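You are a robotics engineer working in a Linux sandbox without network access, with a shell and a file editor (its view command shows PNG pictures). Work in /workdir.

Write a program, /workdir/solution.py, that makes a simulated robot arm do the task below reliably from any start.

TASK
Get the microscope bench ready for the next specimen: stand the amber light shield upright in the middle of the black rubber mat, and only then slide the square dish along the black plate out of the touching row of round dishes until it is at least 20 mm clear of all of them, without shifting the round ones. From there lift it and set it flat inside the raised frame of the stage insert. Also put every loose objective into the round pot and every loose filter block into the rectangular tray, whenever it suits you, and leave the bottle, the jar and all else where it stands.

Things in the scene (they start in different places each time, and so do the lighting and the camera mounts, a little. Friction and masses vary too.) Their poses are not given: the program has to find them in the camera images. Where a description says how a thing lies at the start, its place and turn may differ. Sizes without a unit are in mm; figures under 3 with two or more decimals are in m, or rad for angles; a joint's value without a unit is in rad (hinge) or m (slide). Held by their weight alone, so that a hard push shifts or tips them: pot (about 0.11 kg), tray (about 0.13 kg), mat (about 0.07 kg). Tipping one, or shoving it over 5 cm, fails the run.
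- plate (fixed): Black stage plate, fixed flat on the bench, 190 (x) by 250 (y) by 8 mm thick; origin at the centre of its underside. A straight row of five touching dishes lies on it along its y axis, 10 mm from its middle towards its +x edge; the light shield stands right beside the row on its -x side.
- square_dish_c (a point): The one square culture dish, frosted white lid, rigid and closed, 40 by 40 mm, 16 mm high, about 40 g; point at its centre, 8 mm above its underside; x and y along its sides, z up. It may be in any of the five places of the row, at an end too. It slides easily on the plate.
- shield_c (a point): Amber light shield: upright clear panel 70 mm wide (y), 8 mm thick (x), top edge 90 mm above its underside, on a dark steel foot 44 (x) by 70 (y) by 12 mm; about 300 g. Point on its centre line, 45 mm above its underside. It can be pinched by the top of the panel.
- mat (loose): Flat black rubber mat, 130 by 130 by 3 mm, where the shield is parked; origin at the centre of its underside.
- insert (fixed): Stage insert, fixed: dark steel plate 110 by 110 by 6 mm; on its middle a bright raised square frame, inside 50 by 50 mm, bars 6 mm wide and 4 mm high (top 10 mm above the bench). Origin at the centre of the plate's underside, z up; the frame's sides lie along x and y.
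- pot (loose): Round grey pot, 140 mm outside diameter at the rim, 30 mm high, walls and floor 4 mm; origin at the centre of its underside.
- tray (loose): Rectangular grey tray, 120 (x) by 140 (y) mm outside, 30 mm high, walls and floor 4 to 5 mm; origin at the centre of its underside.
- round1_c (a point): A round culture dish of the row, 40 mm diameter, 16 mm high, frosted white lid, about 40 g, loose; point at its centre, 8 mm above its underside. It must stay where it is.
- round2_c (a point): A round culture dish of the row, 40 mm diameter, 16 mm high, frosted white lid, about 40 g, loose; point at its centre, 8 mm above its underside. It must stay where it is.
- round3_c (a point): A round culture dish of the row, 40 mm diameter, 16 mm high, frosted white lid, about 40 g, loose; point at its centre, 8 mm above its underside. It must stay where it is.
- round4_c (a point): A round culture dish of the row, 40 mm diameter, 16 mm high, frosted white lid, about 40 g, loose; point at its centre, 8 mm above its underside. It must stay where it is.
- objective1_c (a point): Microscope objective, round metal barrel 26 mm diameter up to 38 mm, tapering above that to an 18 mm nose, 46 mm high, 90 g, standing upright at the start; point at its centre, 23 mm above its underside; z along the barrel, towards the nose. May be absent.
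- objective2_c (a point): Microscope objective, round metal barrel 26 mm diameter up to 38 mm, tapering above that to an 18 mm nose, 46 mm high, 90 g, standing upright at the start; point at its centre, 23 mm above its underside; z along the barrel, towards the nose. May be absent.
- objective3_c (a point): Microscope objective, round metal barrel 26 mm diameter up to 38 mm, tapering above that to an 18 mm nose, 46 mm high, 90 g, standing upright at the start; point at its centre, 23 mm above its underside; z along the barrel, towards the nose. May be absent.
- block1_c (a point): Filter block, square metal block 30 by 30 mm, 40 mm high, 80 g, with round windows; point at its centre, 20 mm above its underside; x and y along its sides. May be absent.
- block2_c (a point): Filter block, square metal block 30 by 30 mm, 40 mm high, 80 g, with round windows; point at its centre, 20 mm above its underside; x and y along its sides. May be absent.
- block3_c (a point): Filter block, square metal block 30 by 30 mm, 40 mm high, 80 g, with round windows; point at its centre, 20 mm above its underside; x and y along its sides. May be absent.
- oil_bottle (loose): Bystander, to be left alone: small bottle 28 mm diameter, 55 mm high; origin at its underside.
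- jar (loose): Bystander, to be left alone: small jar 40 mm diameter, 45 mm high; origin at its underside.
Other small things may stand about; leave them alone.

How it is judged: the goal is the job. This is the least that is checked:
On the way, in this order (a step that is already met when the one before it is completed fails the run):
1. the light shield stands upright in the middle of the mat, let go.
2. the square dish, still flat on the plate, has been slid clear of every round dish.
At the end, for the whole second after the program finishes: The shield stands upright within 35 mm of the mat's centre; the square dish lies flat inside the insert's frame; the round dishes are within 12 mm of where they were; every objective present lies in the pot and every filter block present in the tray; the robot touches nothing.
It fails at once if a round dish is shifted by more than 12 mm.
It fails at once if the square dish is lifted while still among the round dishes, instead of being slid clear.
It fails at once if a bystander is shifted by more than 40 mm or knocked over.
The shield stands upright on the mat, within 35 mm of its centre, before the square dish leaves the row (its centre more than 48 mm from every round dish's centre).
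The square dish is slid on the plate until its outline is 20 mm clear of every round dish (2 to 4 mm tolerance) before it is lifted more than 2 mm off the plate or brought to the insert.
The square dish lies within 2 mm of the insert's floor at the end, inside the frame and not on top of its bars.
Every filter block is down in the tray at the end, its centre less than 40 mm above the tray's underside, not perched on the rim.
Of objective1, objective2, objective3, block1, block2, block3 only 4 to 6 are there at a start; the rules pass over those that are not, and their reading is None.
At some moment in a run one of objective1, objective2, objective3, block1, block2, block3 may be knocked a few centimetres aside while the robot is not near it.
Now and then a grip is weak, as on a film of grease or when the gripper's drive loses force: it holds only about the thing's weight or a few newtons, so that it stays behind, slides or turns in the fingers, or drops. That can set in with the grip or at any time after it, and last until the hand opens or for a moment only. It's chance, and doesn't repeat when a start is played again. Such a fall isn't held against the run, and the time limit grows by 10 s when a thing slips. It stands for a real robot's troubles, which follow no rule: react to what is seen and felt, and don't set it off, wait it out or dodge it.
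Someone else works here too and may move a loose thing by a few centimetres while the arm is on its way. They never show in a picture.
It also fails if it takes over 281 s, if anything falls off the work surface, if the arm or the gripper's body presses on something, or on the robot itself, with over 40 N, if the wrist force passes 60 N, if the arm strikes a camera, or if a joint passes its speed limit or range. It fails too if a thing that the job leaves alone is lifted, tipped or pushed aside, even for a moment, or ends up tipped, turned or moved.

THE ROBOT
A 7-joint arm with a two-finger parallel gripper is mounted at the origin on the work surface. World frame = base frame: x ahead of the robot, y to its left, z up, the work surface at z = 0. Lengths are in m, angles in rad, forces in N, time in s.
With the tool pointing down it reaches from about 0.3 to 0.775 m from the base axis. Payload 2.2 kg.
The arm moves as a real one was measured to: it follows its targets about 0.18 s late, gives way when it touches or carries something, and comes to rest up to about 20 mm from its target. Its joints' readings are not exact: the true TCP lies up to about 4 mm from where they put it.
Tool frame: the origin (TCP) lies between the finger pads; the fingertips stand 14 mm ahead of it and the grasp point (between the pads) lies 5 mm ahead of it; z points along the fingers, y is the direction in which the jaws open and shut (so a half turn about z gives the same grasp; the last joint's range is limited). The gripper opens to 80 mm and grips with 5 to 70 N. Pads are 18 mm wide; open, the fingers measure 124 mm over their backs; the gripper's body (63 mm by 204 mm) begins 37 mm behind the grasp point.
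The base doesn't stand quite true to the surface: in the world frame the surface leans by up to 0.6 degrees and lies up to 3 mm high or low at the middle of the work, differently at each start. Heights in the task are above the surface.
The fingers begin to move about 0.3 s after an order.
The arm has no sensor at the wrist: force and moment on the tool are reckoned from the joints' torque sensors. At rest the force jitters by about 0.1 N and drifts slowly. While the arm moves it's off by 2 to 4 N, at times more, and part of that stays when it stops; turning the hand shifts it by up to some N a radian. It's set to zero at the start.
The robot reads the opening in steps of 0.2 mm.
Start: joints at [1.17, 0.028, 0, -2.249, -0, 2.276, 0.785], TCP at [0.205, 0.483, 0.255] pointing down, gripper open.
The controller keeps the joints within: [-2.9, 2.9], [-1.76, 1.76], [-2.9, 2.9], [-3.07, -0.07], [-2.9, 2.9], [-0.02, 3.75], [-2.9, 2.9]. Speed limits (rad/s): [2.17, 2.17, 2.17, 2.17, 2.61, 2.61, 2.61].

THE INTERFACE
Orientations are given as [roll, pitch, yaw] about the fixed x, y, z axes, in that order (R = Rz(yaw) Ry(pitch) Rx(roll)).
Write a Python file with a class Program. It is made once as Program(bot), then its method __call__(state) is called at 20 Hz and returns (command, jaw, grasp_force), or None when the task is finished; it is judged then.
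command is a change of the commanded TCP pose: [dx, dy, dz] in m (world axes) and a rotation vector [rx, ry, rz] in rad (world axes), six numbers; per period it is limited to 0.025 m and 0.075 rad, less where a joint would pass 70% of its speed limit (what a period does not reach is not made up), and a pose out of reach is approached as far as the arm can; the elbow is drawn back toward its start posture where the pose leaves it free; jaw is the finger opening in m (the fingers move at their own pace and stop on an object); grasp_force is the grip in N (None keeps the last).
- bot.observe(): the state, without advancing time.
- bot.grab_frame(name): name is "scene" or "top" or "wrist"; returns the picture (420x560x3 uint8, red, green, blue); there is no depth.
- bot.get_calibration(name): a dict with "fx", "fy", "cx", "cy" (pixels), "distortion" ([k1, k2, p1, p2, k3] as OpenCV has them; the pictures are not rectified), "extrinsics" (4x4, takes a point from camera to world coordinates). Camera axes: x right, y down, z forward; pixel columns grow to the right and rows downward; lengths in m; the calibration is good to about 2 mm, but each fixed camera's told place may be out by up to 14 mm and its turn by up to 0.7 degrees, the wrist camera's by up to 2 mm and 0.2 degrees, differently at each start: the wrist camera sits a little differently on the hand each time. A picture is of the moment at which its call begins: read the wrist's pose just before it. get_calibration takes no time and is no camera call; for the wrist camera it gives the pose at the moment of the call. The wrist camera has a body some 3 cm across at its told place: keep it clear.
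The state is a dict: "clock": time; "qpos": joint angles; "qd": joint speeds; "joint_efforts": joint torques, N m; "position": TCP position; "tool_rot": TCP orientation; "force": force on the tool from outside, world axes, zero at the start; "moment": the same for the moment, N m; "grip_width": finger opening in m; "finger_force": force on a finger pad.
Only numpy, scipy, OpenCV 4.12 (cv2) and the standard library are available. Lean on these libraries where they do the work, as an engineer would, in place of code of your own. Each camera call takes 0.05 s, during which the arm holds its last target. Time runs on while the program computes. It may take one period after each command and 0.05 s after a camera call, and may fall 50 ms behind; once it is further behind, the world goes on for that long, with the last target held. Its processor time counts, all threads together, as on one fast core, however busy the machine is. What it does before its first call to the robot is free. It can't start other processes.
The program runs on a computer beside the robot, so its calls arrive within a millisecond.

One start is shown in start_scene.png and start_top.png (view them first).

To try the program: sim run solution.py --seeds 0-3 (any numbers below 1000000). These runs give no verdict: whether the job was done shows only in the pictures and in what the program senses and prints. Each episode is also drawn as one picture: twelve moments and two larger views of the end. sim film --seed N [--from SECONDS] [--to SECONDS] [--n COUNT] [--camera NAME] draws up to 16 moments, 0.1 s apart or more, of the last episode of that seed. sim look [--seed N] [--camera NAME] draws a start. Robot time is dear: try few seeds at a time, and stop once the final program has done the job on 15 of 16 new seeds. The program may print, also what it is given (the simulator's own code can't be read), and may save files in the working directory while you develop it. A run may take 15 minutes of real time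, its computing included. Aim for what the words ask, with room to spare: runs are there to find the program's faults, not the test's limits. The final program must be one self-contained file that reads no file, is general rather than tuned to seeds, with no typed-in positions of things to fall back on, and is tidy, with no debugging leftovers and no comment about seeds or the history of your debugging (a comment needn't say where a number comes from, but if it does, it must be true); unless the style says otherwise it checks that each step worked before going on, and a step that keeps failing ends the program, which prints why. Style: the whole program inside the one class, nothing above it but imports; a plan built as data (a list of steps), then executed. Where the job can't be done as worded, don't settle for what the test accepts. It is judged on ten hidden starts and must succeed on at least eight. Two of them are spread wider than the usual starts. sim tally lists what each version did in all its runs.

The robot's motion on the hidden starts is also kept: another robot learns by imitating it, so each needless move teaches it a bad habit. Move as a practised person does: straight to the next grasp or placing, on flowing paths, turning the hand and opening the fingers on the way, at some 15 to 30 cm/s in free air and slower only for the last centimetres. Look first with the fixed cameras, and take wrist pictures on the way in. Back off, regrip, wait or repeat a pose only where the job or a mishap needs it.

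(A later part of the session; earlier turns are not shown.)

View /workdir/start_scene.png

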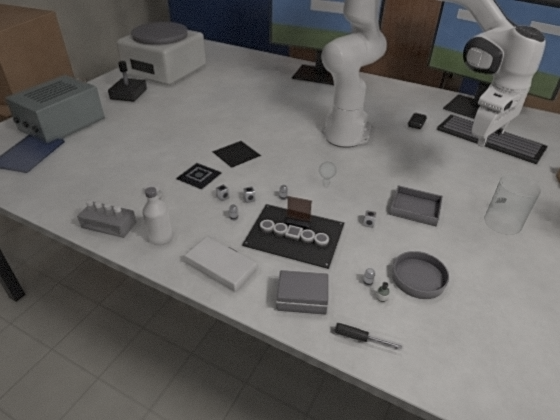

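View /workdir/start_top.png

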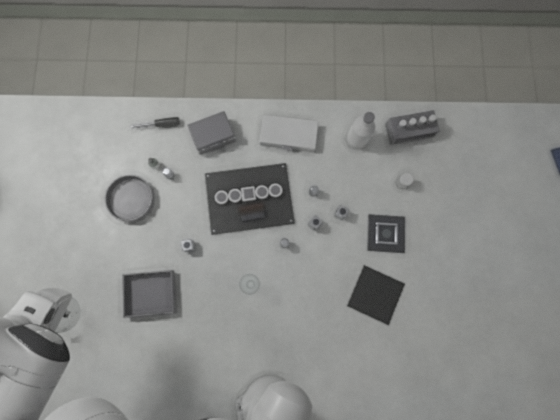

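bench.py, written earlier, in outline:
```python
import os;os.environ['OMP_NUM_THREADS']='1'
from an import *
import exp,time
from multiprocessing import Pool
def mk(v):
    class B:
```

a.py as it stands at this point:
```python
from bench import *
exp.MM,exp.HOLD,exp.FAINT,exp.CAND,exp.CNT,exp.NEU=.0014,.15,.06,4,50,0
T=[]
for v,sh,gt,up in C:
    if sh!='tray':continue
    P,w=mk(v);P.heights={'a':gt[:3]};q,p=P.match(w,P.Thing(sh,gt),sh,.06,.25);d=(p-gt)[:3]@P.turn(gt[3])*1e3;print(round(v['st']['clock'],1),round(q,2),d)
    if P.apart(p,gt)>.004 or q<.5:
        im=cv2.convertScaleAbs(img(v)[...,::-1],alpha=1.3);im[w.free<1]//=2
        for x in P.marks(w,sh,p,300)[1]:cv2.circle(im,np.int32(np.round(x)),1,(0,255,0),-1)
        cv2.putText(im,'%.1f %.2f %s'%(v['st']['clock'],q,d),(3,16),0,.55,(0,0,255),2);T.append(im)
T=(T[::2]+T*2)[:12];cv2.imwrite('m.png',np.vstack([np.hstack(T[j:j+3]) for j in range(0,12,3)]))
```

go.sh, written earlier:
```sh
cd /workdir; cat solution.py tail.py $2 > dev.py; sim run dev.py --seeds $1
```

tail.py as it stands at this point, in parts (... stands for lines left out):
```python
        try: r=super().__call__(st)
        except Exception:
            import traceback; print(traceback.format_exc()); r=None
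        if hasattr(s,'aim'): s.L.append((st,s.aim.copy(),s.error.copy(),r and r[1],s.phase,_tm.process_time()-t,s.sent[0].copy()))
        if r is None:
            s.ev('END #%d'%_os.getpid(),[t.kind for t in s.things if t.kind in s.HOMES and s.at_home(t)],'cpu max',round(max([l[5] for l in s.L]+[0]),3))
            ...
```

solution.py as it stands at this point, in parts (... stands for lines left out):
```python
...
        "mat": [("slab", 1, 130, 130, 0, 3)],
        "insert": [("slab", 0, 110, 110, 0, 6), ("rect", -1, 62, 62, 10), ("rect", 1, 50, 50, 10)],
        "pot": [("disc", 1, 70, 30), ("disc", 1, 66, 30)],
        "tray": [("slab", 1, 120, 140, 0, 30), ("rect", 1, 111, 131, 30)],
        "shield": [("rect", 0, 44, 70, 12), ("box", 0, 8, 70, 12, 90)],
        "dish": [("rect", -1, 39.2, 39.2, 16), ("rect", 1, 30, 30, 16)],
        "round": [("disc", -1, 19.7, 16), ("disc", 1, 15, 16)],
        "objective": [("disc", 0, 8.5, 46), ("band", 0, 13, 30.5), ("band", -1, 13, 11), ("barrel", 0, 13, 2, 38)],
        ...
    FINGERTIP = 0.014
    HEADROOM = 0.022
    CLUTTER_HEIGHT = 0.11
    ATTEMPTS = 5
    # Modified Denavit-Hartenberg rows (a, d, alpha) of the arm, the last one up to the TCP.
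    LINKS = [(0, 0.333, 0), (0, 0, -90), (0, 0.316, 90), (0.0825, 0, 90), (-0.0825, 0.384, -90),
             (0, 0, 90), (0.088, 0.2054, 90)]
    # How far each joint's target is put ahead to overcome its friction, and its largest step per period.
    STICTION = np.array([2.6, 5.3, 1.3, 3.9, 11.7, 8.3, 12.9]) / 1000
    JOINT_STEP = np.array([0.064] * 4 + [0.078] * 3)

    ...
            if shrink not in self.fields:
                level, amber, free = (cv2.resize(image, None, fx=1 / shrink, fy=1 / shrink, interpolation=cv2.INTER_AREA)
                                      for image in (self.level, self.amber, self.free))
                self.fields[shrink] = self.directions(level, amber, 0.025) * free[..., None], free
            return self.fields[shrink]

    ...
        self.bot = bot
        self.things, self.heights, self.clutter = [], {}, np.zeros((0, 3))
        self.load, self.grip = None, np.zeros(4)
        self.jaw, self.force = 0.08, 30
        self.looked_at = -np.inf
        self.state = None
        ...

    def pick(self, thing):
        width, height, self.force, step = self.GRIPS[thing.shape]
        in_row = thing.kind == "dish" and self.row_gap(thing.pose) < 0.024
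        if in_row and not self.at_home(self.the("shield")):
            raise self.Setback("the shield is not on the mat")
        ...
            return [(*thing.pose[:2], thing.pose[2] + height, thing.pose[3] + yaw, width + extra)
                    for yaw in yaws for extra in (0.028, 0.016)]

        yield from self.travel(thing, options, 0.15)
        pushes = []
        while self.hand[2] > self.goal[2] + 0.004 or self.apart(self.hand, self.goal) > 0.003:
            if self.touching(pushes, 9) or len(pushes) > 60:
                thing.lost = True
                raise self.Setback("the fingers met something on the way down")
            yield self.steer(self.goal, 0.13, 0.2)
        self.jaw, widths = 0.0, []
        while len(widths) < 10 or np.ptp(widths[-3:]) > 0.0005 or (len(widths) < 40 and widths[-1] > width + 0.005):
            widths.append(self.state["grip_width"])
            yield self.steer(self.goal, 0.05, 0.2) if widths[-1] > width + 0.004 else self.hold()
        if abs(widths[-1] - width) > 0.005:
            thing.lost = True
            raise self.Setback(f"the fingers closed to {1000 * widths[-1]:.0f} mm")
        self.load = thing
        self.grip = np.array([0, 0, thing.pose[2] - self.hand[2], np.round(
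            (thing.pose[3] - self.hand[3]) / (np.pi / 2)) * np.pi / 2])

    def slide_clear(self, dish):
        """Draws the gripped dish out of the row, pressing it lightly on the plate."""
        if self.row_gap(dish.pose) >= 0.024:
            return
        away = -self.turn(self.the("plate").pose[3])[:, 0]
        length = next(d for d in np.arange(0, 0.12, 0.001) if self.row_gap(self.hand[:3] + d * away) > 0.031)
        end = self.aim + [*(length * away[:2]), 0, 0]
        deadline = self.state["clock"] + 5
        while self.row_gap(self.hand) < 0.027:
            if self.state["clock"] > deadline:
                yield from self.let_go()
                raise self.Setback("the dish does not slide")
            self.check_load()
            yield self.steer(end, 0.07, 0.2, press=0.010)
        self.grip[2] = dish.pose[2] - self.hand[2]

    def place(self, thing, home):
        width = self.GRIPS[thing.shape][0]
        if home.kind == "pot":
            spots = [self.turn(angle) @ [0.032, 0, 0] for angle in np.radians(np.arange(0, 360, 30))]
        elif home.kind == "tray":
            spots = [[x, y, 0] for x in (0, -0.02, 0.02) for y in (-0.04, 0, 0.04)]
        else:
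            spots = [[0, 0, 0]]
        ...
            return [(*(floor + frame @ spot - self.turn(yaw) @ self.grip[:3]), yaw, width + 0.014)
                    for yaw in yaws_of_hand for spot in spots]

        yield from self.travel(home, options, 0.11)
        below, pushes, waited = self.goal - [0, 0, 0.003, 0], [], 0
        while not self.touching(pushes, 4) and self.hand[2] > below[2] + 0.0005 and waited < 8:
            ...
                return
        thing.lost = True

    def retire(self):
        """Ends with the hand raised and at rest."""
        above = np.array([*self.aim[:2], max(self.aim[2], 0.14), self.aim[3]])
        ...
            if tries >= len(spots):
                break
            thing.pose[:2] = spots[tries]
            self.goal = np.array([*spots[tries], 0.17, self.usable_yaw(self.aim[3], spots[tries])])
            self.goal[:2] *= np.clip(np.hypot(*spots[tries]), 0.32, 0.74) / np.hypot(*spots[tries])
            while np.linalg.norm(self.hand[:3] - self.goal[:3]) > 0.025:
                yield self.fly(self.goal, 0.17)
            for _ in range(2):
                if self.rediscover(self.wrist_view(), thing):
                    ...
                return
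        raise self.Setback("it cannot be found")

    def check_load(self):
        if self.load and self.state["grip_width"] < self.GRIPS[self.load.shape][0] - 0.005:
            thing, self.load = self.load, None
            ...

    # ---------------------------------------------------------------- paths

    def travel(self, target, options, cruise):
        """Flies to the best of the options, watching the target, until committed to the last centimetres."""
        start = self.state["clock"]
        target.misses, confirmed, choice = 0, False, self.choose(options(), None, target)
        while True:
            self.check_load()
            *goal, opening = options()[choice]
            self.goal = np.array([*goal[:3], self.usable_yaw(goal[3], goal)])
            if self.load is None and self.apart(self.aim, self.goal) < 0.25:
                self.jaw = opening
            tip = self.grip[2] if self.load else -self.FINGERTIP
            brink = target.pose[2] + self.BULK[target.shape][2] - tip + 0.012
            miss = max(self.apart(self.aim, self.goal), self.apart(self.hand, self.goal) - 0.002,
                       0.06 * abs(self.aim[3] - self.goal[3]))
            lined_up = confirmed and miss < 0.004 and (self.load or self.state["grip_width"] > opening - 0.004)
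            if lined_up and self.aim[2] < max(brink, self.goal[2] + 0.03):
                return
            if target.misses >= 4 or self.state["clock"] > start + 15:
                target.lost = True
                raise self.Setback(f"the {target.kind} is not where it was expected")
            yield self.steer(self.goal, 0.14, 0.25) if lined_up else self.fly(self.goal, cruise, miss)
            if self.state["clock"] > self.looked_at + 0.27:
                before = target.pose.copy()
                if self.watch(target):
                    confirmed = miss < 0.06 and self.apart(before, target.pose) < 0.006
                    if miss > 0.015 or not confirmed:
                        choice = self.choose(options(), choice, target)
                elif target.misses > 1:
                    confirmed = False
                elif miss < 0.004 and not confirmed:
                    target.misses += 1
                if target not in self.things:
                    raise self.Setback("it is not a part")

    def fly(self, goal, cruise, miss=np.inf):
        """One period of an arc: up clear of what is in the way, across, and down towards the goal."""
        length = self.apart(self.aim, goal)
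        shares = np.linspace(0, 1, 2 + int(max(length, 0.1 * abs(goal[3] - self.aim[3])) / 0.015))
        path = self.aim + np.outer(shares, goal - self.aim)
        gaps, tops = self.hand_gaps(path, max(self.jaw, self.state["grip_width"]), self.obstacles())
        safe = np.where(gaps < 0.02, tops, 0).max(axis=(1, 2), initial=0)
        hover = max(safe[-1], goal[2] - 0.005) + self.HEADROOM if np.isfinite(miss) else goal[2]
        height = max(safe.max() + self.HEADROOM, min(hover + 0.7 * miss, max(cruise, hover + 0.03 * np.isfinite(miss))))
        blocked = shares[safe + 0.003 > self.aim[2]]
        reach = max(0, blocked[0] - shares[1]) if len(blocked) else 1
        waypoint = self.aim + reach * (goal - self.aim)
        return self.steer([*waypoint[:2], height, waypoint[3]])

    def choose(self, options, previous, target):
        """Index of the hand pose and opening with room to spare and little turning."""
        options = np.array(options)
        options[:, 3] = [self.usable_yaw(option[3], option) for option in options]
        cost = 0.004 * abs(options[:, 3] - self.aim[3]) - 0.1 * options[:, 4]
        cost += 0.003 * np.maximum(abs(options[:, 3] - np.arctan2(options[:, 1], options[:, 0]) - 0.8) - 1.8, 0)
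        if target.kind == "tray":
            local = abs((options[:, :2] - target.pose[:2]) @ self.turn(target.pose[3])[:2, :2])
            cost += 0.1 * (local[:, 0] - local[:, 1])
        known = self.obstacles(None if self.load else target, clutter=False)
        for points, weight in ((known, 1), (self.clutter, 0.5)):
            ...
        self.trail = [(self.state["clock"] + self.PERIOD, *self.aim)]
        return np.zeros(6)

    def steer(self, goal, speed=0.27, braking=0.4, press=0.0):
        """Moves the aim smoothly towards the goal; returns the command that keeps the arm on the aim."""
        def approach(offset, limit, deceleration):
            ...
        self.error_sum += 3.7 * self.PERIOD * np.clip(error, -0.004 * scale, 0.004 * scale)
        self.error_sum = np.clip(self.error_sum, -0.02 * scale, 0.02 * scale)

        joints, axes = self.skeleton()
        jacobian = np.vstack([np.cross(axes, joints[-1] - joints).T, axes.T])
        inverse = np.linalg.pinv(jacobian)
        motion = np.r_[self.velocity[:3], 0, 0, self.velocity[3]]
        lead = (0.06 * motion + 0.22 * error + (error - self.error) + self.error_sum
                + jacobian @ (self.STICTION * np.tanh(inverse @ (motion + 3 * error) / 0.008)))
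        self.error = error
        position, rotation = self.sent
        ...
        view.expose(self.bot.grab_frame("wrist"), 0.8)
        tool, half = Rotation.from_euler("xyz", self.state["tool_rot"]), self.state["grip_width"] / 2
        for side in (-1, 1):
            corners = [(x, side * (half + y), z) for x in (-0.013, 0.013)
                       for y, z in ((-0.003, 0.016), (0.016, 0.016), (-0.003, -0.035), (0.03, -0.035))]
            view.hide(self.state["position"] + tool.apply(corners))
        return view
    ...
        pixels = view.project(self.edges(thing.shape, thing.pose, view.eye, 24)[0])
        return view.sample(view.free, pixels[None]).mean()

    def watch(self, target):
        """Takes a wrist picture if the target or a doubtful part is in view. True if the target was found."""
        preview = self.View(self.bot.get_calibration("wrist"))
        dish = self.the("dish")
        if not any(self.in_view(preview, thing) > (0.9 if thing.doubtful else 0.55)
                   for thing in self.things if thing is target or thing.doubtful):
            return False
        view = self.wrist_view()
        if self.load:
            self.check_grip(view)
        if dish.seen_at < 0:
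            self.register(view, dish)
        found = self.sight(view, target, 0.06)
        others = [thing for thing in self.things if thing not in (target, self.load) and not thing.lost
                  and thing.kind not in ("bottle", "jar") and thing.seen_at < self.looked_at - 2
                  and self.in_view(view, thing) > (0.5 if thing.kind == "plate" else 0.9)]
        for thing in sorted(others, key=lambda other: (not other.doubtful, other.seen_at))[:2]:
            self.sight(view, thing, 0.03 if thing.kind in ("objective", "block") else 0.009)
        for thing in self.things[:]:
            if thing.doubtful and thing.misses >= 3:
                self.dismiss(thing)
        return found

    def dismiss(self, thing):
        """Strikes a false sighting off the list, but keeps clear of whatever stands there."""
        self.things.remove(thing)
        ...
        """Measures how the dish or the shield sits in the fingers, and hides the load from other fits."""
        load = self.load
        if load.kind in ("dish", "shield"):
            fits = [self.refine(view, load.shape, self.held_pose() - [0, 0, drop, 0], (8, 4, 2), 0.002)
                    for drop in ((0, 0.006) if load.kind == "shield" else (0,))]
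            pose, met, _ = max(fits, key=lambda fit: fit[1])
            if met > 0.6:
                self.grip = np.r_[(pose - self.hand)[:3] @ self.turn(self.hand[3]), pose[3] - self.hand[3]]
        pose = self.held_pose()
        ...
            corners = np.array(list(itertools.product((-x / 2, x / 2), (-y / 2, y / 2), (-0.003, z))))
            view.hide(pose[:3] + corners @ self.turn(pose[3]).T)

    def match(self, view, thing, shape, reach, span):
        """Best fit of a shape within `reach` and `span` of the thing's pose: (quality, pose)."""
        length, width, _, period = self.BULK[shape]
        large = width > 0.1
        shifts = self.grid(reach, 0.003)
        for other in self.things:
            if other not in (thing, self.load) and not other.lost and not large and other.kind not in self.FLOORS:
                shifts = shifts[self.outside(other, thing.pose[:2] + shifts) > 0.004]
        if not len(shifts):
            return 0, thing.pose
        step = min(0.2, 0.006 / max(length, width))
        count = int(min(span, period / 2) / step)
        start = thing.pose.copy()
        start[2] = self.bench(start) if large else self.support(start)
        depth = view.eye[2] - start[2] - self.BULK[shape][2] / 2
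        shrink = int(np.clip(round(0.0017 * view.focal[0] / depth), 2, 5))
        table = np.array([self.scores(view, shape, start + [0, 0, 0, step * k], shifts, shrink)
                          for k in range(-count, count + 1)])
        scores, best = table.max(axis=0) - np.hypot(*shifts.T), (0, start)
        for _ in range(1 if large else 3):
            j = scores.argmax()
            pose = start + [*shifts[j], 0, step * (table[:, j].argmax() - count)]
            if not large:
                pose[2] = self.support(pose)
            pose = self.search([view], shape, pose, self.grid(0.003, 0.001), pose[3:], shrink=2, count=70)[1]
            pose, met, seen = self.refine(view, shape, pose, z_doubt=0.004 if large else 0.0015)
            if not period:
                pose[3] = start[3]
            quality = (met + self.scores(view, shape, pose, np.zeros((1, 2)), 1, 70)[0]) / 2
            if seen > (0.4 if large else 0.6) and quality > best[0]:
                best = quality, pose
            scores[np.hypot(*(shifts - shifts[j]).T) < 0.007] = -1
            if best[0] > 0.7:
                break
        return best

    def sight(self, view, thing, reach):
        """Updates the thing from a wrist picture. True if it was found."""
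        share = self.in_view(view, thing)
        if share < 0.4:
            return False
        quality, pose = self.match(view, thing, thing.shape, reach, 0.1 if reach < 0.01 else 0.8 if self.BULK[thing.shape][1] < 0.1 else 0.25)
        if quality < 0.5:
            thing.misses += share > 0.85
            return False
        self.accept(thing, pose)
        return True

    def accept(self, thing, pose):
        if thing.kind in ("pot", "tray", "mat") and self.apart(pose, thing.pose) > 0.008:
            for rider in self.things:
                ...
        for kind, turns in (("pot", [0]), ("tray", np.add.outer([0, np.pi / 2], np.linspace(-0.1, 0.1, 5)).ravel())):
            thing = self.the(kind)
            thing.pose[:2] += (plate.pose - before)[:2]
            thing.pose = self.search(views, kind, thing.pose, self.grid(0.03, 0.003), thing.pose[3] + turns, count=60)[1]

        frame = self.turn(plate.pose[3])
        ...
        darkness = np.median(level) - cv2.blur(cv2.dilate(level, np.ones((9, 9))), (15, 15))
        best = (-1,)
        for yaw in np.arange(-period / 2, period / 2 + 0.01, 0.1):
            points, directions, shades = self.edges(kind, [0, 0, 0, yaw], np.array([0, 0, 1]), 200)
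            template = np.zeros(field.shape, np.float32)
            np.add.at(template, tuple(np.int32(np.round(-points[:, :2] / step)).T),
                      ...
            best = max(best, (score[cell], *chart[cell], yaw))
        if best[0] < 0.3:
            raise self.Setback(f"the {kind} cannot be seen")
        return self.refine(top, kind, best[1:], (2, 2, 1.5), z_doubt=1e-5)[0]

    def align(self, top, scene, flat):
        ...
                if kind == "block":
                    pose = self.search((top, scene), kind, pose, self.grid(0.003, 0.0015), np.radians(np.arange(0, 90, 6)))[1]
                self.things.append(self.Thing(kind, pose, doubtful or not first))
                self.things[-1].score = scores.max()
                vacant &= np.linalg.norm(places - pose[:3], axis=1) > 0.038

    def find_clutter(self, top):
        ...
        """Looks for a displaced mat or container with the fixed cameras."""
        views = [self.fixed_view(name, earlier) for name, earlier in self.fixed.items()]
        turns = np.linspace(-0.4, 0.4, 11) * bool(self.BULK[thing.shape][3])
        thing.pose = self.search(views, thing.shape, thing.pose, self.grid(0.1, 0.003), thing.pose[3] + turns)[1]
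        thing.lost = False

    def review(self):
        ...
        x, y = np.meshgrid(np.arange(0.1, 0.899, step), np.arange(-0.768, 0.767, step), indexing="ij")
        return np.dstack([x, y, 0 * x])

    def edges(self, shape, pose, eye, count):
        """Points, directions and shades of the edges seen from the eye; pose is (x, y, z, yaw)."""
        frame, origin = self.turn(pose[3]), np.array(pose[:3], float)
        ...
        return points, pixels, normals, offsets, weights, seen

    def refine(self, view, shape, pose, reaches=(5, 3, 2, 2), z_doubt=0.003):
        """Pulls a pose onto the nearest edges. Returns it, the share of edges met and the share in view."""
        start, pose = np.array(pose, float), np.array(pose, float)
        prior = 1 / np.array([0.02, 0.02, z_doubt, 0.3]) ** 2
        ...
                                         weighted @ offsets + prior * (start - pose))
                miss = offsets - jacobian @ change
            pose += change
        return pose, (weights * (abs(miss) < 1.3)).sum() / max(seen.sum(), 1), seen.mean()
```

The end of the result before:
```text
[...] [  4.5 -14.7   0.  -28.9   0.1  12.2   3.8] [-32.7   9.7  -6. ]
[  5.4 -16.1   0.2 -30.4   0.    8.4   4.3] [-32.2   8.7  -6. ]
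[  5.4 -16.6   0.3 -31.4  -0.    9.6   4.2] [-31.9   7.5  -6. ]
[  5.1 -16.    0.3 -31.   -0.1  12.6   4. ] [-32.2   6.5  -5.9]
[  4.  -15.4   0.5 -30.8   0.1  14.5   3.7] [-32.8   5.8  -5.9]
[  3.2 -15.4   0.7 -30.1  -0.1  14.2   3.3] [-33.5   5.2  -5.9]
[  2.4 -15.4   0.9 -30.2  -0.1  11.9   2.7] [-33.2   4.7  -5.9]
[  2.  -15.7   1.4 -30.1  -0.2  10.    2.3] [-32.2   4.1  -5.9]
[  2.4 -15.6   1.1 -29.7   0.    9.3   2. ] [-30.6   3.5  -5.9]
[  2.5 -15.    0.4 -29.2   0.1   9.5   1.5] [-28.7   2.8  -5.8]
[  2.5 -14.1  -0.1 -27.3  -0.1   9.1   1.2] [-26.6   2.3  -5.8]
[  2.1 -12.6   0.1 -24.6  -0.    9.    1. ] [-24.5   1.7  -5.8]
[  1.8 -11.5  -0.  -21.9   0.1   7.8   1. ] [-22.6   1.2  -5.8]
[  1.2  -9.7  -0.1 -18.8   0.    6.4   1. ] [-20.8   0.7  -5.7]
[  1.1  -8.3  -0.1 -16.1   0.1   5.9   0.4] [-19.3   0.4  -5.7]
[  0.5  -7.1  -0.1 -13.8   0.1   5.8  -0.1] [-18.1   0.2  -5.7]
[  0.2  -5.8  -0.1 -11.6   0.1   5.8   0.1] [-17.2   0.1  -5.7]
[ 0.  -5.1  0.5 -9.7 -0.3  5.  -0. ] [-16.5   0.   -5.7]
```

```bash
cd /workdir; export TR='[("rect", 0, 120, 140, 30), ("rect", 1, 112, 132, 30)]'; cat > a.py <<'E'
from bench import *
R={}
for k in range(3):
    D=load(k);fl=[(f[2][:3]) for v in D['V'] for f in v['fits'] if f[0] in('plate','mat','insert','pot') and f[1]>.75]
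    A=np.array(fl);co=np.linalg.lstsq(np.c_[np.ones(len(A)),A[:,:2]],A[:,2],rcond=None)[0];print(k,co*1e3)
    for v in D['V']:
        for f in v['fits']:
            if f[1]>.55 and f[5]>.55:
                P,w=mk(v);p,m,h=P.refine(w,f[0],f[2],(3,2,2,2),z_doubt=.05);b=co@[1,*p[:2]];up=[u for u in(0,.003,.004,.006,.008)]
                if f[4]==.02:continue
                R.setdefault(f[0],[]).append((k,(w.eye[2]-b)*1e3,(p[2]-b)*1e3-8*(f[0] in('dish','round','shield')),f[1]))
for s,r in R.items():
    r=np.array(r);print(s,len(r),'q',np.percentile(r[:,3],[5,50])*100,[(int(lo),np.median(r[m,2]).round(1),r[m,2].std().round(1),int(m.sum())) for lo in(120,170,210) for m in[(r[:,1]>lo)&(r[:,1]<lo+(50 if lo<170 else 40 if lo<210 else 90))] if m.any()])
E
python3 a.py | sed 's/np.float64//g'
```

```text
0 [0.9 2.1 4.8]
1 [ 3.9 -9.6 -3. ]
2 [-3.1  0.2  7.4]
mat 12 q [97.7 99.4] [(170, (-0.0), (0.7), 9), (210, (0.0), (0.4), 3)]
block 59 q [58.3 70.3] [(120, (0.9), (0.5), 12), (170, (1.4), (2.3), 23), (210, (-0.3), (2.9), 24)]
round 20 q [90.3 94.8] [(170, (-1.5), (0.0), 1), (210, (1.2), (1.5), 19)]
dish 19 q [82.8 89.3] [(120, (1.4), (0.3), 4), (170, (1.4), (0.4), 3), (210, (1.8), (1.7), 12)]
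shield 15 q [61.6 68.3] [(210, (-3.5), (3.2), 15)]
plate 3 q [81.9 92.4] [(210, (1.2), (1.2), 3)]
objective 51 q [61.1 73.4] [(120, (0.5), (2.2), 9), (170, (0.6), (3.5), 13), (210, (1.0), (4.3), 29)]
pot 19 q [72.1 80.5] [(120, (0.4), (0.4), 3), (170, (0.2), (0.4), 13), (210, (0.3), (1.0), 3)]
insert 6 q [90.8 97.9] [(120, (-0.3), (0.0), 1), (170, (-0.3), (0.2), 3), (210, (-0.2), (0.3), 2)]
tray 20 q [57.3 81.8] [(120, (0.4), (1.2), 4), (170, (1.2), (1.1), 16)]
```

```bash
cd /workdir; python3 - <<'E'
s=open('solution.py').read()
def rep(a,b,n=1):
    global s
    assert s.count(a)>=1,a
    s=s.replace(a,b)
def sec(a,b,new):
    global s
    i=s.index(a);j=s.index(b,i);s=s[:i]+new+s[j:]
rep('''        "tray": [("slab", 1, 120, 140, 0, 30), ("rect", 1, 111, 131, 30)],
''','''        "tray": [("rect", 0, 120, 140, 30), ("rect", 1, 112, 132, 30)],
        "distant tray": [("slab", 1, 120, 140, 0, 30), ("rect", 1, 111, 131, 30)],
''')
rep('("rect", -1, 39.2, 39.2, 16), ("rect", 1, 30, 30, 16)','("rect", -1, 39.6, 39.6, 16), ("rect", 1, 30.2, 30.2, 16)')
rep('''thing.pose = self.search(views, kind, thing.pose, self.grid(0.03, 0.003), thing.pose[3] + turns, count=60)[1]''','''thing.pose = self.search(views, self.distant(kind), thing.pose, self.grid(0.03, 0.003),
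                                     thing.pose[3] + turns, count=60)[1]''')
rep("self.edges(kind, [0, 0, 0, yaw]","self.edges(self.distant(kind), [0, 0, 0, yaw]")
rep("self.refine(top, kind, best[1:]","self.refine(top, self.distant(kind), best[1:]")
rep('''        thing.pose = self.search(views, thing.shape, thing.pose, self.grid(0.1, 0.003), thing.pose[3] + turns)[1]
''','''        thing.pose = self.search(views, self.distant(thing.kind), thing.pose, self.grid(0.1, 0.003),
                                 thing.pose[3] + turns)[1]
''')
rep('''    def edges(self,''','''    def distant(self, kind):
        """The model for the fixed cameras, which do not resolve thin rims."""
        return "distant " + kind if "distant " + kind in self.SHAPES else kind

    def edges(self,''')
rep("self.directions(level, amber, 0.025) * free[..., None], free","self.directions(level, amber, faint) * free[..., None], free")
rep("                self.fields[shrink] =","                faint = 0.025 if shrink == 1 else 0.05\n                self.fields[shrink] =")
rep('''edges. Returns it, the share of edges met and the share in view."""''','''edges.

        Returns it, the share of the edges in view that it meets, and the share of all its edges
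        that it meets in the direction in which they hold it least.
        """''')
rep('''        return pose, (weights * (abs(miss) < 1.3)).sum() / max(seen.sum(), 1), seen.mean()''','''        met = weights * (abs(miss) < 1.3)
        hold = np.linalg.solve(normals.T @ normals, normals.T * met @ normals)
        return pose, met.sum() / max(seen.sum(), 0.3 * len(seen)), np.linalg.eigvals(hold).real.min()''')
sec('    def match(','    def accept(','''    def match(self, view, thing, shape, reach, span):
        """Best fit of a shape within `reach` and `span` of the thing's pose, as (quality, pose)."""
        length, width, height, period = self.BULK[shape]
        large = shape in self.FLOORS
        level = self.bench if large else self.support

        def settle(pose):
            pose[2] = level(pose)
            pose = self.search([view], shape, pose, self.grid(0.004, 0.001), pose[3:], shrink=2, count=70)[1]
            pose, met, hold = self.refine(view, shape, pose, z_doubt=0.004 if large else 0.001)
            pose[3] = pose[3] if period else thing.pose[3]
            quality = (met + self.scores(view, shape, pose, np.zeros((1, 2)), 1, 70)[0]) / 2
            return (quality + 0.5 * hold, quality, pose) if hold > 0.15 else (0, 0, pose)

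        start = thing.pose.copy()
        fits = [settle(start)]
        if thing.seen_at > 0 and fits[0][0] > (1.05 if large else 0.95):
            return fits[0][1:]
        shifts = self.grid(reach, 0.003)
        for other in self.things:
            if not large and other not in (thing, self.load) and not other.lost and other.kind not in self.FLOORS:
                shifts = shifts[(self.outside(other, start[:2] + shifts) > 0.004) | ~shifts.any(axis=1)]
        step = min(0.2, 0.006 / max(length, width))
        count = int(min(span, period / 2) / step)
        turns = step * np.arange(-count, count + 1)
        shrink = int(np.clip(round(0.0015 * view.focal[0] / (view.eye[2] - start[2] - height / 2)), 2, 6))
        table = np.array([self.scores(view, shape, start + [0, 0, 0, turn], shifts, shrink, 45) for turn in turns])
        scores = table.max(axis=0) - np.hypot(*shifts.T)
        for _ in range(3 if reach > 0.01 else 1):
            index = scores.argmax()
            fits.append(settle(start + [*shifts[index], 0, turns[table[:, index].argmax()]]))
            scores[np.hypot(*(shifts - shifts[index]).T) < 0.005] = -1
        return max(fits, key=lambda fit: fit[0])[1:]

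    def sight(self, view, thing, reach):
        """Updates the thing from a wrist picture. True if it was found."""
        share = self.in_view(view, thing)
        if share < 0.35:
            return False
        span = 0.1 if reach < 0.01 else 0.2 if thing.kind in self.FLOORS else 0.4 if thing.kind == "shield" else 0.8
        quality, pose = self.match(view, thing, thing.shape, reach, span)
        if quality < 0.5:
            thing.misses += share > 0.85
            return False
        self.accept(thing, pose)
        return True

''')
rep('''for x in (-0.013, 0.013)
                       for y, z in ((-0.003, 0.016), (0.016, 0.016), (-0.003, -0.035), (0.03, -0.035))]''','''for x in (-0.0115, 0.0115)
                       for y, z in ((-0.003, 0.012), (0.013, 0.012), (-0.003, -0.035), (0.026, -0.035))]''')
sec('    def watch(','    def dismiss(','''    def watch(self, target):
        """Takes a wrist picture if there is something to learn from it. True if the target was found."""
        preview = self.View(self.bot.get_calibration("wrist"))
        if self.load is not self.the("shield") and not any(
                self.in_view(preview, thing) > (0.9 if thing.doubtful else 0.55)
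                for thing in self.things if thing is target or thing.doubtful):
            return False
        view = self.wrist_view()
        if self.load:
            self.check_grip(view)
        if self.the("dish").seen_at < 0:
            self.register(view, self.the("dish"))
        found = self.sight(view, target, 0.009 if target.kind == "insert" and target.seen_at > 0 else 0.075)
        others = [thing for thing in self.things if thing not in (target, self.load) and not thing.lost
                  and thing.kind not in ("bottle", "jar") and thing.seen_at < self.looked_at - 3
                  and self.in_view(view, thing) > (0.55 if thing.kind == "plate" else 0.9)]
        for thing in sorted(others, key=lambda other: (not other.doubtful, other.seen_at))[:2]:
            self.sight(view, thing, 0.045 if thing.kind in ("objective", "block") else 0.009)
        for thing in self.things[:]:
            if thing.doubtful and thing.misses >= 3:
                self.dismiss(thing)
        return found

''')
rep('''            fits = [self.refine(view, load.shape, self.held_pose() - [0, 0, drop, 0], (8, 4, 2), 0.002)
                    for drop in ((0, 0.006) if load.kind == "shield" else (0,))]
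            pose, met, _ = max(fits, key=lambda fit: fit[1])
''','''            fits = [self.refine(view, load.shape, self.held_pose() - [0, 0, drop, 0], (9, 5, 2), 0.001)
                    for drop in ((0, 0.007) if load.kind == "shield" else (0,))]
            pose, met, _ = max(fits, key=lambda fit: fit[1])
''')
sec('        yield from self.travel(thing, options, 0.15)','    def place(','''        yield from self.travel(thing, options, 0.15)
        yield from self.grasp(thing)

    def grasp(self, thing):
        """Goes down the last stretch and closes the fingers, timed so that they move on arrival."""
        width, pushes, widths = self.GRIPS[thing.shape][0], [], []
        while self.hand[2] > self.goal[2] + 0.008 or self.apart(self.hand, self.goal) > 0.004:
            if self.touching(pushes, 9) or len(pushes) > 60:
                thing.lost = True
                raise self.Setback("the fingers met something on the way down")
            yield self.steer(self.goal, 0.13, 0.2)
        self.jaw = 0.0
        while len(widths) < 9 or (self.weak() and len(widths) < 40 and np.ptp(widths[-4:]) > 0.0005):
            widths.append(self.state["grip_width"])
            yield self.steer(self.goal, 0.13, 0.2) if len(widths) < 8 or widths[-1] > width + 0.006 else self.hold()
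        if abs(self.state["grip_width"] - width) > 0.005:
            thing.lost = True
            raise self.Setback(f"the fingers closed to {1000 * self.state['grip_width']:.0f} mm")
        self.load = thing
        twist = np.round((thing.pose[3] - self.hand[3]) / (np.pi / 2)) * np.pi / 2
        self.grip = np.array([0, 0, thing.pose[2] - self.hand[2], twist])

    def slide_clear(self, dish):
        """Draws the gripped dish straight out of the row, pressing it lightly on the plate."""
        if self.row_gap(dish.pose) >= self.ROW_GAP:
            return
        away = -self.turn(self.the("plate").pose[3])[:, 0]
        length = next(d for d in np.arange(0, 0.12, 0.001) if self.row_gap(self.hand[:3] + d * away) > 0.033)
        self.aim[:2] = self.hand[:2]
        end, deadline = self.aim + [*(length * away[:2]), 0, 0], self.state["clock"] + 5
        while self.row_gap(self.hand) < self.ROW_GAP + 0.003:
            if self.state["clock"] > deadline:
                yield from self.let_go()
                raise self.Setback("the dish does not slide")
            self.check_load()
            yield self.steer(end, 0.06, 0.2, sliding=away)
        self.grip[2] = dish.pose[2] - self.hand[2]
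        dish.pose = self.held_pose()

''')
rep('self.row_gap(thing.pose) < 0.024','self.row_gap(thing.pose) < self.ROW_GAP')
rep('    ATTEMPTS = 5\n','    ROW_GAP = 0.024\n    ATTEMPTS = 5\n')
sec('        yield from self.travel(home, options, 0.11)','    def retire(','''        self.regrips = 0
        yield from self.travel(home, options, 0.125)
        yield from self.lower(self.goal)
        if self.hand[2] > self.goal[2] + 0.022:
            home.lost = True
            raise self.Setback("it met something on the way down")
        yield from self.let_go()
        if not self.at_home(thing):
            raise self.Setback("it is not in place after letting go")

    def lower(self, goal):
        """Lowers the load until it is felt to rest."""
        below, pushes, waited = goal - [0, 0, 0.006, 0], [], 0
        while not self.touching(pushes, 4) and waited < 8:
            waited += self.aim[2] < below[2] + 0.001
            self.check_load()
            yield self.steer(below, 0.1, 0.11)

    def release(self, spare):
        """Opens the fingers by `spare`; returns as they begin to move."""
        thing, self.load = self.load, None
        thing.pose = self.held_pose()
        thing.pose[2] = self.support(thing.pose)
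        closed = self.state["grip_width"]
        self.jaw = self.GRIPS[thing.shape][0] + spare
        for _ in range(30):
            yield self.hold()
            if self.state["grip_width"] > closed + 0.0015:
                return
        raise self.Setback("the fingers do not open")

    def let_go(self):
        """Opens the fingers, rises clear of the thing and looks where it stands."""
        thing = self.load
        yield from self.release(0.014)
        top = thing.pose[2] + self.BULK[thing.shape][2] + self.FINGERTIP
        above = np.array([*self.hand[:2], top + 0.06, self.aim[3]])
        for rise in (-0.004, 0.025, 0.05):
            while self.hand[2] < top + rise:
                yield self.steer(above, 0.18)
            if self.sight(self.wrist_view(), thing, 0.02):
                return
        thing.lost = True

    def regrip(self):
        """Answers a grip that has gone weak: sets the load down nearby, if there is room, and grips anew."""
        thing, spot = self.load, self.resting_spot()
        if spot is None:
            return
        while self.apart(self.aim, spot) > 0.004 or self.aim[2] > spot[2] + 0.03:
            self.check_load()
            if not self.weak():
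                return
            yield self.steer(spot if self.apart(self.aim, spot) < 0.015 else [*spot[:2], self.aim[2], spot[3]])
        print(f"Weak grip on the {thing.kind} at {self.state['clock']:.1f} s: gripping it anew")
        self.regrips += 1
        if self.hand[2] > spot[2] + 0.001:
            yield from self.lower(spot)
        yield from self.release(0.012)
        self.goal = np.array([*self.hand[:2], thing.pose[2] + self.GRIPS[thing.shape][1], self.aim[3]])
        yield from self.grasp(thing)

    def resting_spot(self):
        """A hand pose that puts the load down where it came from or on level, free ground just ahead."""
        if self.apart(self.hand, self.load.pose) < 0.008:
            return np.array([*self.hand[:2], self.load.pose[2] - self.grip[2], self.aim[3]])
        remaining = self.apart(self.aim, self.goal)
        stop = self.velocity[:2] @ self.velocity[:2] / 0.8
        for ahead in np.arange(stop, min(stop + 0.08, remaining - 0.06), 0.01):
            spot = self.aim + (self.goal - self.aim) * [1, 1, 0, 0] * ahead / remaining
            spot[2] = self.support(spot) - self.grip[2]
            gaps, tops = self.hand_gaps(spot[None], self.GRIPS[self.load.shape][0] + 0.012, self.obstacles())
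            margin = np.hypot(*self.BULK[self.load.shape][:2]) / 2 + 0.008
            level = all(abs(self.outside(thing, spot)) > margin if thing.kind in ("plate", "mat")
                        else self.outside(thing, spot) > margin for thing in self.things if thing.kind in self.FLOORS)
            if level and not ((gaps < 0.028) & (tops > spot[2] - 0.01)).any():
                return spot
        return None

''')
rep('''    def check_load(self):''','''    def weak(self):
        return self.state["finger_force"] < 0.5 * self.force

    def check_load(self):''')
sec('    def travel(','    def choose(','''    def travel(self, target, options, cruise):
        """Flies to the best of the options, watching the target, until committed to the last centimetres."""
        deadline = self.state["clock"] + 20
        target.misses, confirmed, choice = 0, False, self.choose(options(), None, target)
        while True:
            self.check_load()
            *goal, opening = options()[choice]
            self.goal = np.array([*goal[:3], self.usable_yaw(goal[3], goal)])
            if self.load and self.weak() and self.regrips < 2:
                regrips = self.regrips
                yield from self.regrip()
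                if self.regrips > regrips:
                    continue
            if self.load is None and self.apart(self.aim, self.goal) < 0.25:
                self.jaw = opening
            lowest = self.grip[2] if self.load else -self.FINGERTIP
            brink = max(target.pose[2] + self.BULK[target.shape][2] - lowest + 0.012, self.goal[2] + 0.03)
            miss = max(self.apart(self.aim, self.goal), self.apart(self.hand, self.goal) - 0.003,
                       0.06 * abs(self.aim[3] - self.goal[3]))
            lined_up = confirmed and miss < 0.004 and (self.load or self.state["grip_width"] > opening - 0.004)
            if lined_up and self.aim[2] < brink:
                return
            if target.misses >= 4 or self.state["clock"] > deadline:
                target.lost = True
                raise self.Setback(f"the {target.kind} is not where it was expected")
            if lined_up:
                yield self.steer(self.goal, 0.14, 0.25)
            else:
                lookout = 0 if confirmed else cruise + 0.015 * target.misses if target.misses else min(cruise, self.aim[2])
                yield self.fly(self.goal, cruise, miss, lookout)
            if self.state["clock"] > self.looked_at + 0.27:
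                before, misses = target.pose.copy(), target.misses
                if self.watch(target):
                    steady = self.apart(before, target.pose) < 0.008
                    confirmed = miss < 0.12 and steady
                    if miss > 0.02 or not steady:
                        choice = self.choose(options(), choice, target)
                elif target.misses > 1 or (miss < 0.01 and not confirmed):
                    target.misses, confirmed = misses + 1, False
                if target not in self.things:
                    raise self.Setback("it is not a part")

    def fly(self, goal, cruise, miss, lookout):
        """One period of an arc: up clear of what is in the way, across, and down a slope to the goal."""
        length = max(self.apart(self.aim, goal), 0.1 * abs(goal[3] - self.aim[3]))
        shares = np.linspace(0, 1, 2 + int(length / 0.015))
        path = self.aim + np.outer(shares, goal - self.aim)
        gaps, tops = self.hand_gaps(path, max(self.jaw, self.state["grip_width"]), self.obstacles())
        ground = self.bench(self.aim) + 0.014 - (self.grip[2] if self.load else -self.FINGERTIP)
        safe = np.where(gaps < 0.02, tops, ground).max(axis=(1, 2), initial=ground)
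        hover = safe[-1] + self.HEADROOM
        height = max(safe.max() + self.HEADROOM, lookout, min(hover + 0.7 * miss, max(cruise, hover + 0.03)))
        blocked = shares[safe + 0.003 > self.aim[2]]
        waypoint = self.aim + (max(0, blocked[0] - shares[1]) if len(blocked) else 1) * (goal - self.aim)
        return self.steer([*waypoint[:2], height, waypoint[3]])

''')
rep('''            while np.linalg.norm(self.hand[:3] - self.goal[:3]) > 0.025:
                yield self.fly(self.goal, 0.17)''','''            while self.apart(self.hand, self.goal) > 0.02 or self.hand[2] < 0.14:
                yield self.fly(self.goal, 0.16, 0, 0.16)''')
rep("self.goal = np.array([*spots[tries], 0.17,","self.goal = np.array([*spots[tries], 0.16,")
sec('    def steer(','        joints, axes = self.skeleton()','''    def steer(self, goal, speed=0.27, braking=0.4, sliding=None):
        """Moves the aim smoothly towards the goal; returns the command that keeps the arm on the aim.

        While `sliding` in a direction, the hand leans on the surface and is held mainly to its line.
        """
        def approach(offset, limit, deceleration):
            distance, ease = np.linalg.norm(offset) + 1e-9, 0.1 * deceleration
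            return offset / distance * min(limit, np.sqrt(2 * deceleration * distance + ease ** 2) - ease)

        self.state = self.bot.observe()
        now = self.state["clock"]
        for _ in range(int(np.clip(round((now + self.PERIOD - self.trail[-1][0]) / self.PERIOD), 1, 2))):
            offset = goal - self.aim
            wanted = np.r_[approach(offset[:2], speed, braking), approach(offset[2], min(speed, 0.22), braking)]
            change = wanted / max(1, np.linalg.norm(wanted) / speed) - self.velocity[:3]
            change /= max(1, np.linalg.norm(change) / (0.8 * self.PERIOD))
            self.velocity += [*change, np.clip(approach(offset[3], 1.05, 2.0) - self.velocity[3], -0.15, 0.15)]
            self.aim = self.aim + self.velocity * self.PERIOD
        self.trail = self.trail[-8:] + [(now + self.PERIOD, *self.aim)]
        times, *trail = np.transpose(self.trail)
        due = [np.interp(now - 0.155, times, values) for values in trail]
        twist = self.pointing_down(due[3]) * Rotation.from_euler("xyz", self.state["tool_rot"]).inv()
        error = np.r_[due[:3] - self.state["position"], twist.as_rotvec()]
        # The integral acts when the hand is slow, and fades while it flies.
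        slowness = 1 / (1 + self.velocity[:2] @ self.velocity[:2] / 0.07 ** 2)
        if sliding is not None:
            error[:3] = (error[:3] - 0.6 * (error[:3] @ sliding) * sliding) * [1, 1, 0]
            slowness = 1
        self.pressed += np.clip((0 if sliding is None else 0.008) - self.pressed, -0.003, 0.003)
        scale = np.array([1, 1, 1, 3, 3, 3])
        self.error_sum += self.PERIOD * (4 * slowness * error / max(1, abs(error / scale).max() / 0.006)
                                         - 3 * (1 - slowness) * self.error_sum)
        self.error_sum = np.clip(self.error_sum, -0.02 * scale, 0.02 * scale)

''')
rep('''        lead = (0.06 * motion + 0.22 * error + (error - self.error) + self.error_sum
                + jacobian @ (self.STICTION * np.tanh(inverse @ (motion + 3 * error) / 0.008)))''','''        lead = (0.04 * motion + 0.14 * np.r_[change, 0, 0, 0] + 0.5 * error + 0.85 * (error - self.error)
                + self.error_sum + jacobian @ (self.STICTION * np.tanh(inverse @ (motion + 1.3 * error) / 0.015)))''')
rep("[2.6, 5.3, 1.3, 3.9, 11.7, 8.3, 12.9]","[2.9, 5.8, 1.4, 4.3, 17, 12, 19]")
rep("self.jaw, self.force = 0.08, 30","self.jaw, self.force, self.regrips = 0.08, 30, 0")
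rep("                self.things[-1].score = scores.max()\n","")
open('solution.py','w').write(s)
E
sed -i 's/s.L.append((st,s.aim.copy(),s.error.copy()/s.L.append((s.state,s.aim.copy(),s.error.copy()/' tail.py; sh go.sh 2-5
```

```text
seed 2: ran (66.69 s, 2.49 s of it while the program computed)
  peaks (forces smoothed over 0.04 s; joint_speed as a share of its limit): {'wrist_N': 10.73, 'joint_speed': 0.63}; upsets: ['mat was moved 19 mm at 7.8 s', 'block3 knocked at 55.0 s']
  printed:
    0.00 survey bot blo blo blo obj obj jar obj?
    8.10   jump mat [ 25.  -10.3  -0.3  -1.8]
    10.90 shield grasp@6.5 [ 0.3 -0.9  0.2  0.3] w 7.7 grip [ -1.2  -0.7 -83.3 -91. ] rel [ 0.   0.1 -4.5  0. ] at [-0.5  4.9  2.8]
    18.26 block grasp@13.7 [-0.1  0.2  0.4 -0. ] w 29.7 grip [  0.    0.  -31.4 -90. ] rel [ 0.7 -0.7 -0.1 -0.1] at [ 1.  39.4  4.5]
    22.10   jump tray [-3.  20.   0.5 -0.2]
    22.41   jump tray [  2.5 -19.7  -0.    0.2]
    25.01 block grasp@21.1 [ 0.2 -0.4  0.4  0. ] w 29.7 grip [  0.    0.  -31.4 -90. ] rel [ 1.  -0.7 -0.1  0. ] at [  1.  -40.    4.5]
    32.31 objective grasp@27.8 [ 0.6 -0.3  0.4  0. ] w 25.2 grip [  0.    0.  -31.4 -90. ] rel [1.1 0.7 0.8 0.2] at [  2.3 -31.    3.9]
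    38.71 objective grasp@35.1 [-0.1  0.5  0.4  0. ] w 25.2 grip [  0.    0.  -31.4 -90. ] rel [0.9 0.7 1.  0.1] at [ 2.  33.   4.8]
    46.46 block grasp@42.3 [0.5 0.9 0.3 0. ] w 29.7 grip [  0.    0.  -31.3 -90. ] rel [ 0.8 -0.6 -0.4 -0.1] at [ 1.  -0.9  3.8]
    54.46 objective grasp@49.6 [ 0.1 -0.   0.9  0.1] w 25.2 grip [  0.    0.  -31.9 -90. ] rel [1.  0.8 0.9 0. ] at [-29.8   0.3   4.3]
    59.86   slide min [-63.   -0.   -0.4] max [0.9 1.3 0.1]
    63.76 dish grasp@58.5 [ 0.2  0.1  1.1 -0.1] w 39.7 grip [  0.    0.  -21.2 -90. ] rel [ 1.  -0.6  0.9  0.1] at [1.2 0.4 7.4]
    64.66 END #12240 ['dish', 'shield', 'block', 'block', 'block', 'objective', 'objective', 'objective'] cpu max 0.44
seed 3: ran (66.32 s, 2.77 s of it while the program computed)
  peaks (forces smoothed over 0.04 s; joint_speed as a share of its limit): {'wrist_N': 8.57, 'joint_speed': 0.6}; upsets: ['mat was moved 25 mm at 2.3 s', 'block3 knocked at 34.5 s']
  printed:
    0.00 survey bot blo blo blo jar obj obj obj
    7.30   jump mat [-4.9 28.2 -5.5 -1.9]
    10.30 shield grasp@6.3 [ 0.4 -0.   0.4  0.2] w 7.7 grip [  0.4   0.3 -84.8 -91.3] rel [-0.1 -0.1 -6.3  0. ] at [0.5 3.8 3.6]
    17.05 objective grasp@13.1 [ 0.1  0.6  0.3 -0. ] w 25.2 grip [  0.    0.  -31.3 -90. ] rel [0.8 0.5 1.  0.1] at [  1.4 -31.6   3.7]
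    24.44 block grasp@19.7 [0.2 0.6 1.1 0.2] w 30.0 grip [  0.    0.  -32.1  -0. ] rel [ 0.3  0.1 -0.6  0. ] at [-1.4 41.5  4.3]
    30.12 block grasp@27.1 [0.2 0.5 0.6 0.2] w 30.0 grip [  0.    0.  -31.6  -0. ] rel [ 0.6 -0.5  0.2 -0.2] at [ -1.1 -40.1   4. ]
    37.32 objective grasp@32.6 [ 0.5 -0.1  0.4  0. ] w 25.2 grip [  0.    0.  -31.4 -90. ] rel [ 1.1  0.3  0.8 -0.2] at [ 1.7 32.8  3.6]
    43.35   jump block [-10.7  17.4   0.3   8.6]
    45.35 block grasp@40.4 [0.1 0.1 1.2 0.1] w 30.0 grip [  0.    0.  -32.2 -90. ] rel [ 0.5 -0.4 -0.8 -0.1] at [-1.  -0.4  3.5]
    54.05 objective grasp@48.8 [0.4 0.  1.  0. ] w 25.2 grip [  0.   0. -32.  -0.] rel [ 0.9  0.3 -0.   0. ] at [-31.   -0.3   3.2]
    59.20   slide min [-66.1  -0.5  -1. ] max [0.8 0.6 0.1]
    63.50 dish grasp@57.8 [-0.1 -0.   0.8 -0. ] w 39.7 grip [  1.3   0.3 -20.1 -89.4] rel [ 1.6 -0.   2.2 -0.1] at [ 1.9 -0.5  6.8]
    64.25 END #12241 ['dish', 'shield', 'block', 'block', 'block', 'objective', 'objective', 'objective'] cpu max 0.425
seed 4: ran (62.28 s, 2.48 s of it while the program computed)
  peaks (forces smoothed over 0.04 s; joint_speed as a share of its limit): {'wrist_N': 9.64, 'joint_speed': 0.45}
  printed:
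    0.00 survey bot blo blo blo obj obj jar
    11.54 shield grasp@6.6 [ 0.5 -0.2 -0.   0.2] w 7.7 grip [ -1.7   0.1 -84.6 -90.4] rel [ 0.2 -0.3 -5.2  0. ] at [-0.8 -3.8  2.9]
    20.39 objective grasp@14.3 [ 0.3 -0.3  0.9 -0. ] w 25.2 grip [  0.    0.  -31.9 -90. ] rel [ 0.9  0.1 -1.8  0.2] at [  0.8 -30.3   4. ]
    27.17 block grasp@23.5 [ 0.1 -0.   1.1 -0. ] w 30.0 grip [  0.    0.  -32.1 -90. ] rel [ 0.7 -0.8  0.1 -0. ] at [  0.4 -40.2   3.9]
    36.53 block grasp@31.7 [ 0.1  0.4  1.  -0.2] w 30.0 grip [  0.   0. -32. -90.] rel [ 0.6 -1.1 -0.3 -0.1] at [ 0.5 39.4  4. ]
    43.45 block grasp@39.5 [ 0.   0.1  0.5 -0.1] w 30.0 grip [  0.    0.  -31.5 -90. ] rel [ 0.8 -0.7  0.1 -0. ] at [0.7 0.4 4.1]
    Weak grip on the objective at 46.3 s: gripping it anew
    51.50 objective grasp@46.1 [ 0.5 -0.2  0.4  0. ] w 25.2 grip [  0.    0.  -30.9 -90. ] rel [ 0.4  0.3 -0.2 -0.1] at [ 0.7 32.5  4. ]
    56.41   slide min [-62.9  -0.5  -0.1] max [1.1 0.3 0.1]
    59.61 dish grasp@55.0 [ 0.  -0.1  1.   0.1] w 39.7 grip [  0.    0.  -21.5 -90. ] rel [-0.2  0.7  1.9  0.1] at [1.8 1.7 7. ]
    60.31 END #12242 ['dish', 'shield', 'block', 'block', 'block', 'objective', 'objective'] cpu max 0.363
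seed 5: ran (56.4 s, 2.6 s of it while the program computed)
  peaks (forces smoothed over 0.04 s; joint_speed as a share of its limit): {'wrist_N': 9.43, 'joint_speed': 0.57}
  printed:
    0.00 survey bot blo blo blo jar obj obj
    10.20 shield grasp@6.1 [0.1 0.7 0.6 0.2] w 7.7 grip [ -0.5   0.7 -78.9 -92.4] rel [ 0.  -0.4 -6.1 -0. ] at [ 1.2 -0.6  2.5]
    16.95 objective grasp@13.1 [-0.   0.4  1.2 -0. ] w 25.2 grip [  0.    0.  -32.2 -90. ] rel [ 0.4  0.  -2.7  0.1] at [ 1.3 32.   3.6]
    23.05 objective grasp@19.9 [-0.   0.3  1.1 -0.1] w 25.2 grip [   0.     0.   -32.1 -180. ] rel [ 0.5 -0.3 -0.7 -0.1] at [ 28.1 -15.    3.4]
    Weak grip on the block at 26.6 s: gripping it anew
    32.05 block grasp@26.4 [ 0.   1.2  0.3 -0. ] w 29.7 grip [  0.    0.  -30.6 -90. ] rel [ 1.   0.4 -1.7 -0.1] at [ 1.3 41.   4.4]
    38.76 block grasp@35.2 [0.2 0.5 1.1 0.1] w 29.7 grip [  0.    0.  -32.1  -0. ] rel [ 0.5  0.1  0.3 -0.3] at [  1.8 -39.2   4.8]
    45.63 block grasp@41.9 [ 0.2 -0.3  1.1  0.2] w 29.7 grip [  0.    0.  -32.1  -0. ] rel [-0.1 -0.2 -0.7  0. ] at [1.5 1.9 4.6]
    49.68   slide min [-60.1  -0.2  -0.2] max [0.7 2.3 0.1]
    53.63 dish grasp@48.3 [ 0.1 -0.4  0.6  0.1] w 39.7 grip [  0.    0.  -20.9 -90. ] rel [ 1.1 -0.5  0.9  0.2] at [ 1.6 -0.1  6.6]
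    54.38 END #12247 ['dish', 'shield', 'block', 'block', 'block', 'objective', 'objective'] cpu max 0.439
seed 2 drawn, picture: /workdir/pics/film_51_2.png
seed 3 drawn, picture: /workdir/pics/film_51_3.png
seed 4 drawn, picture: /workdir/pics/film_51_4.png
seed 5 drawn, picture: /workdir/pics/film_51_5.png
4 run
```

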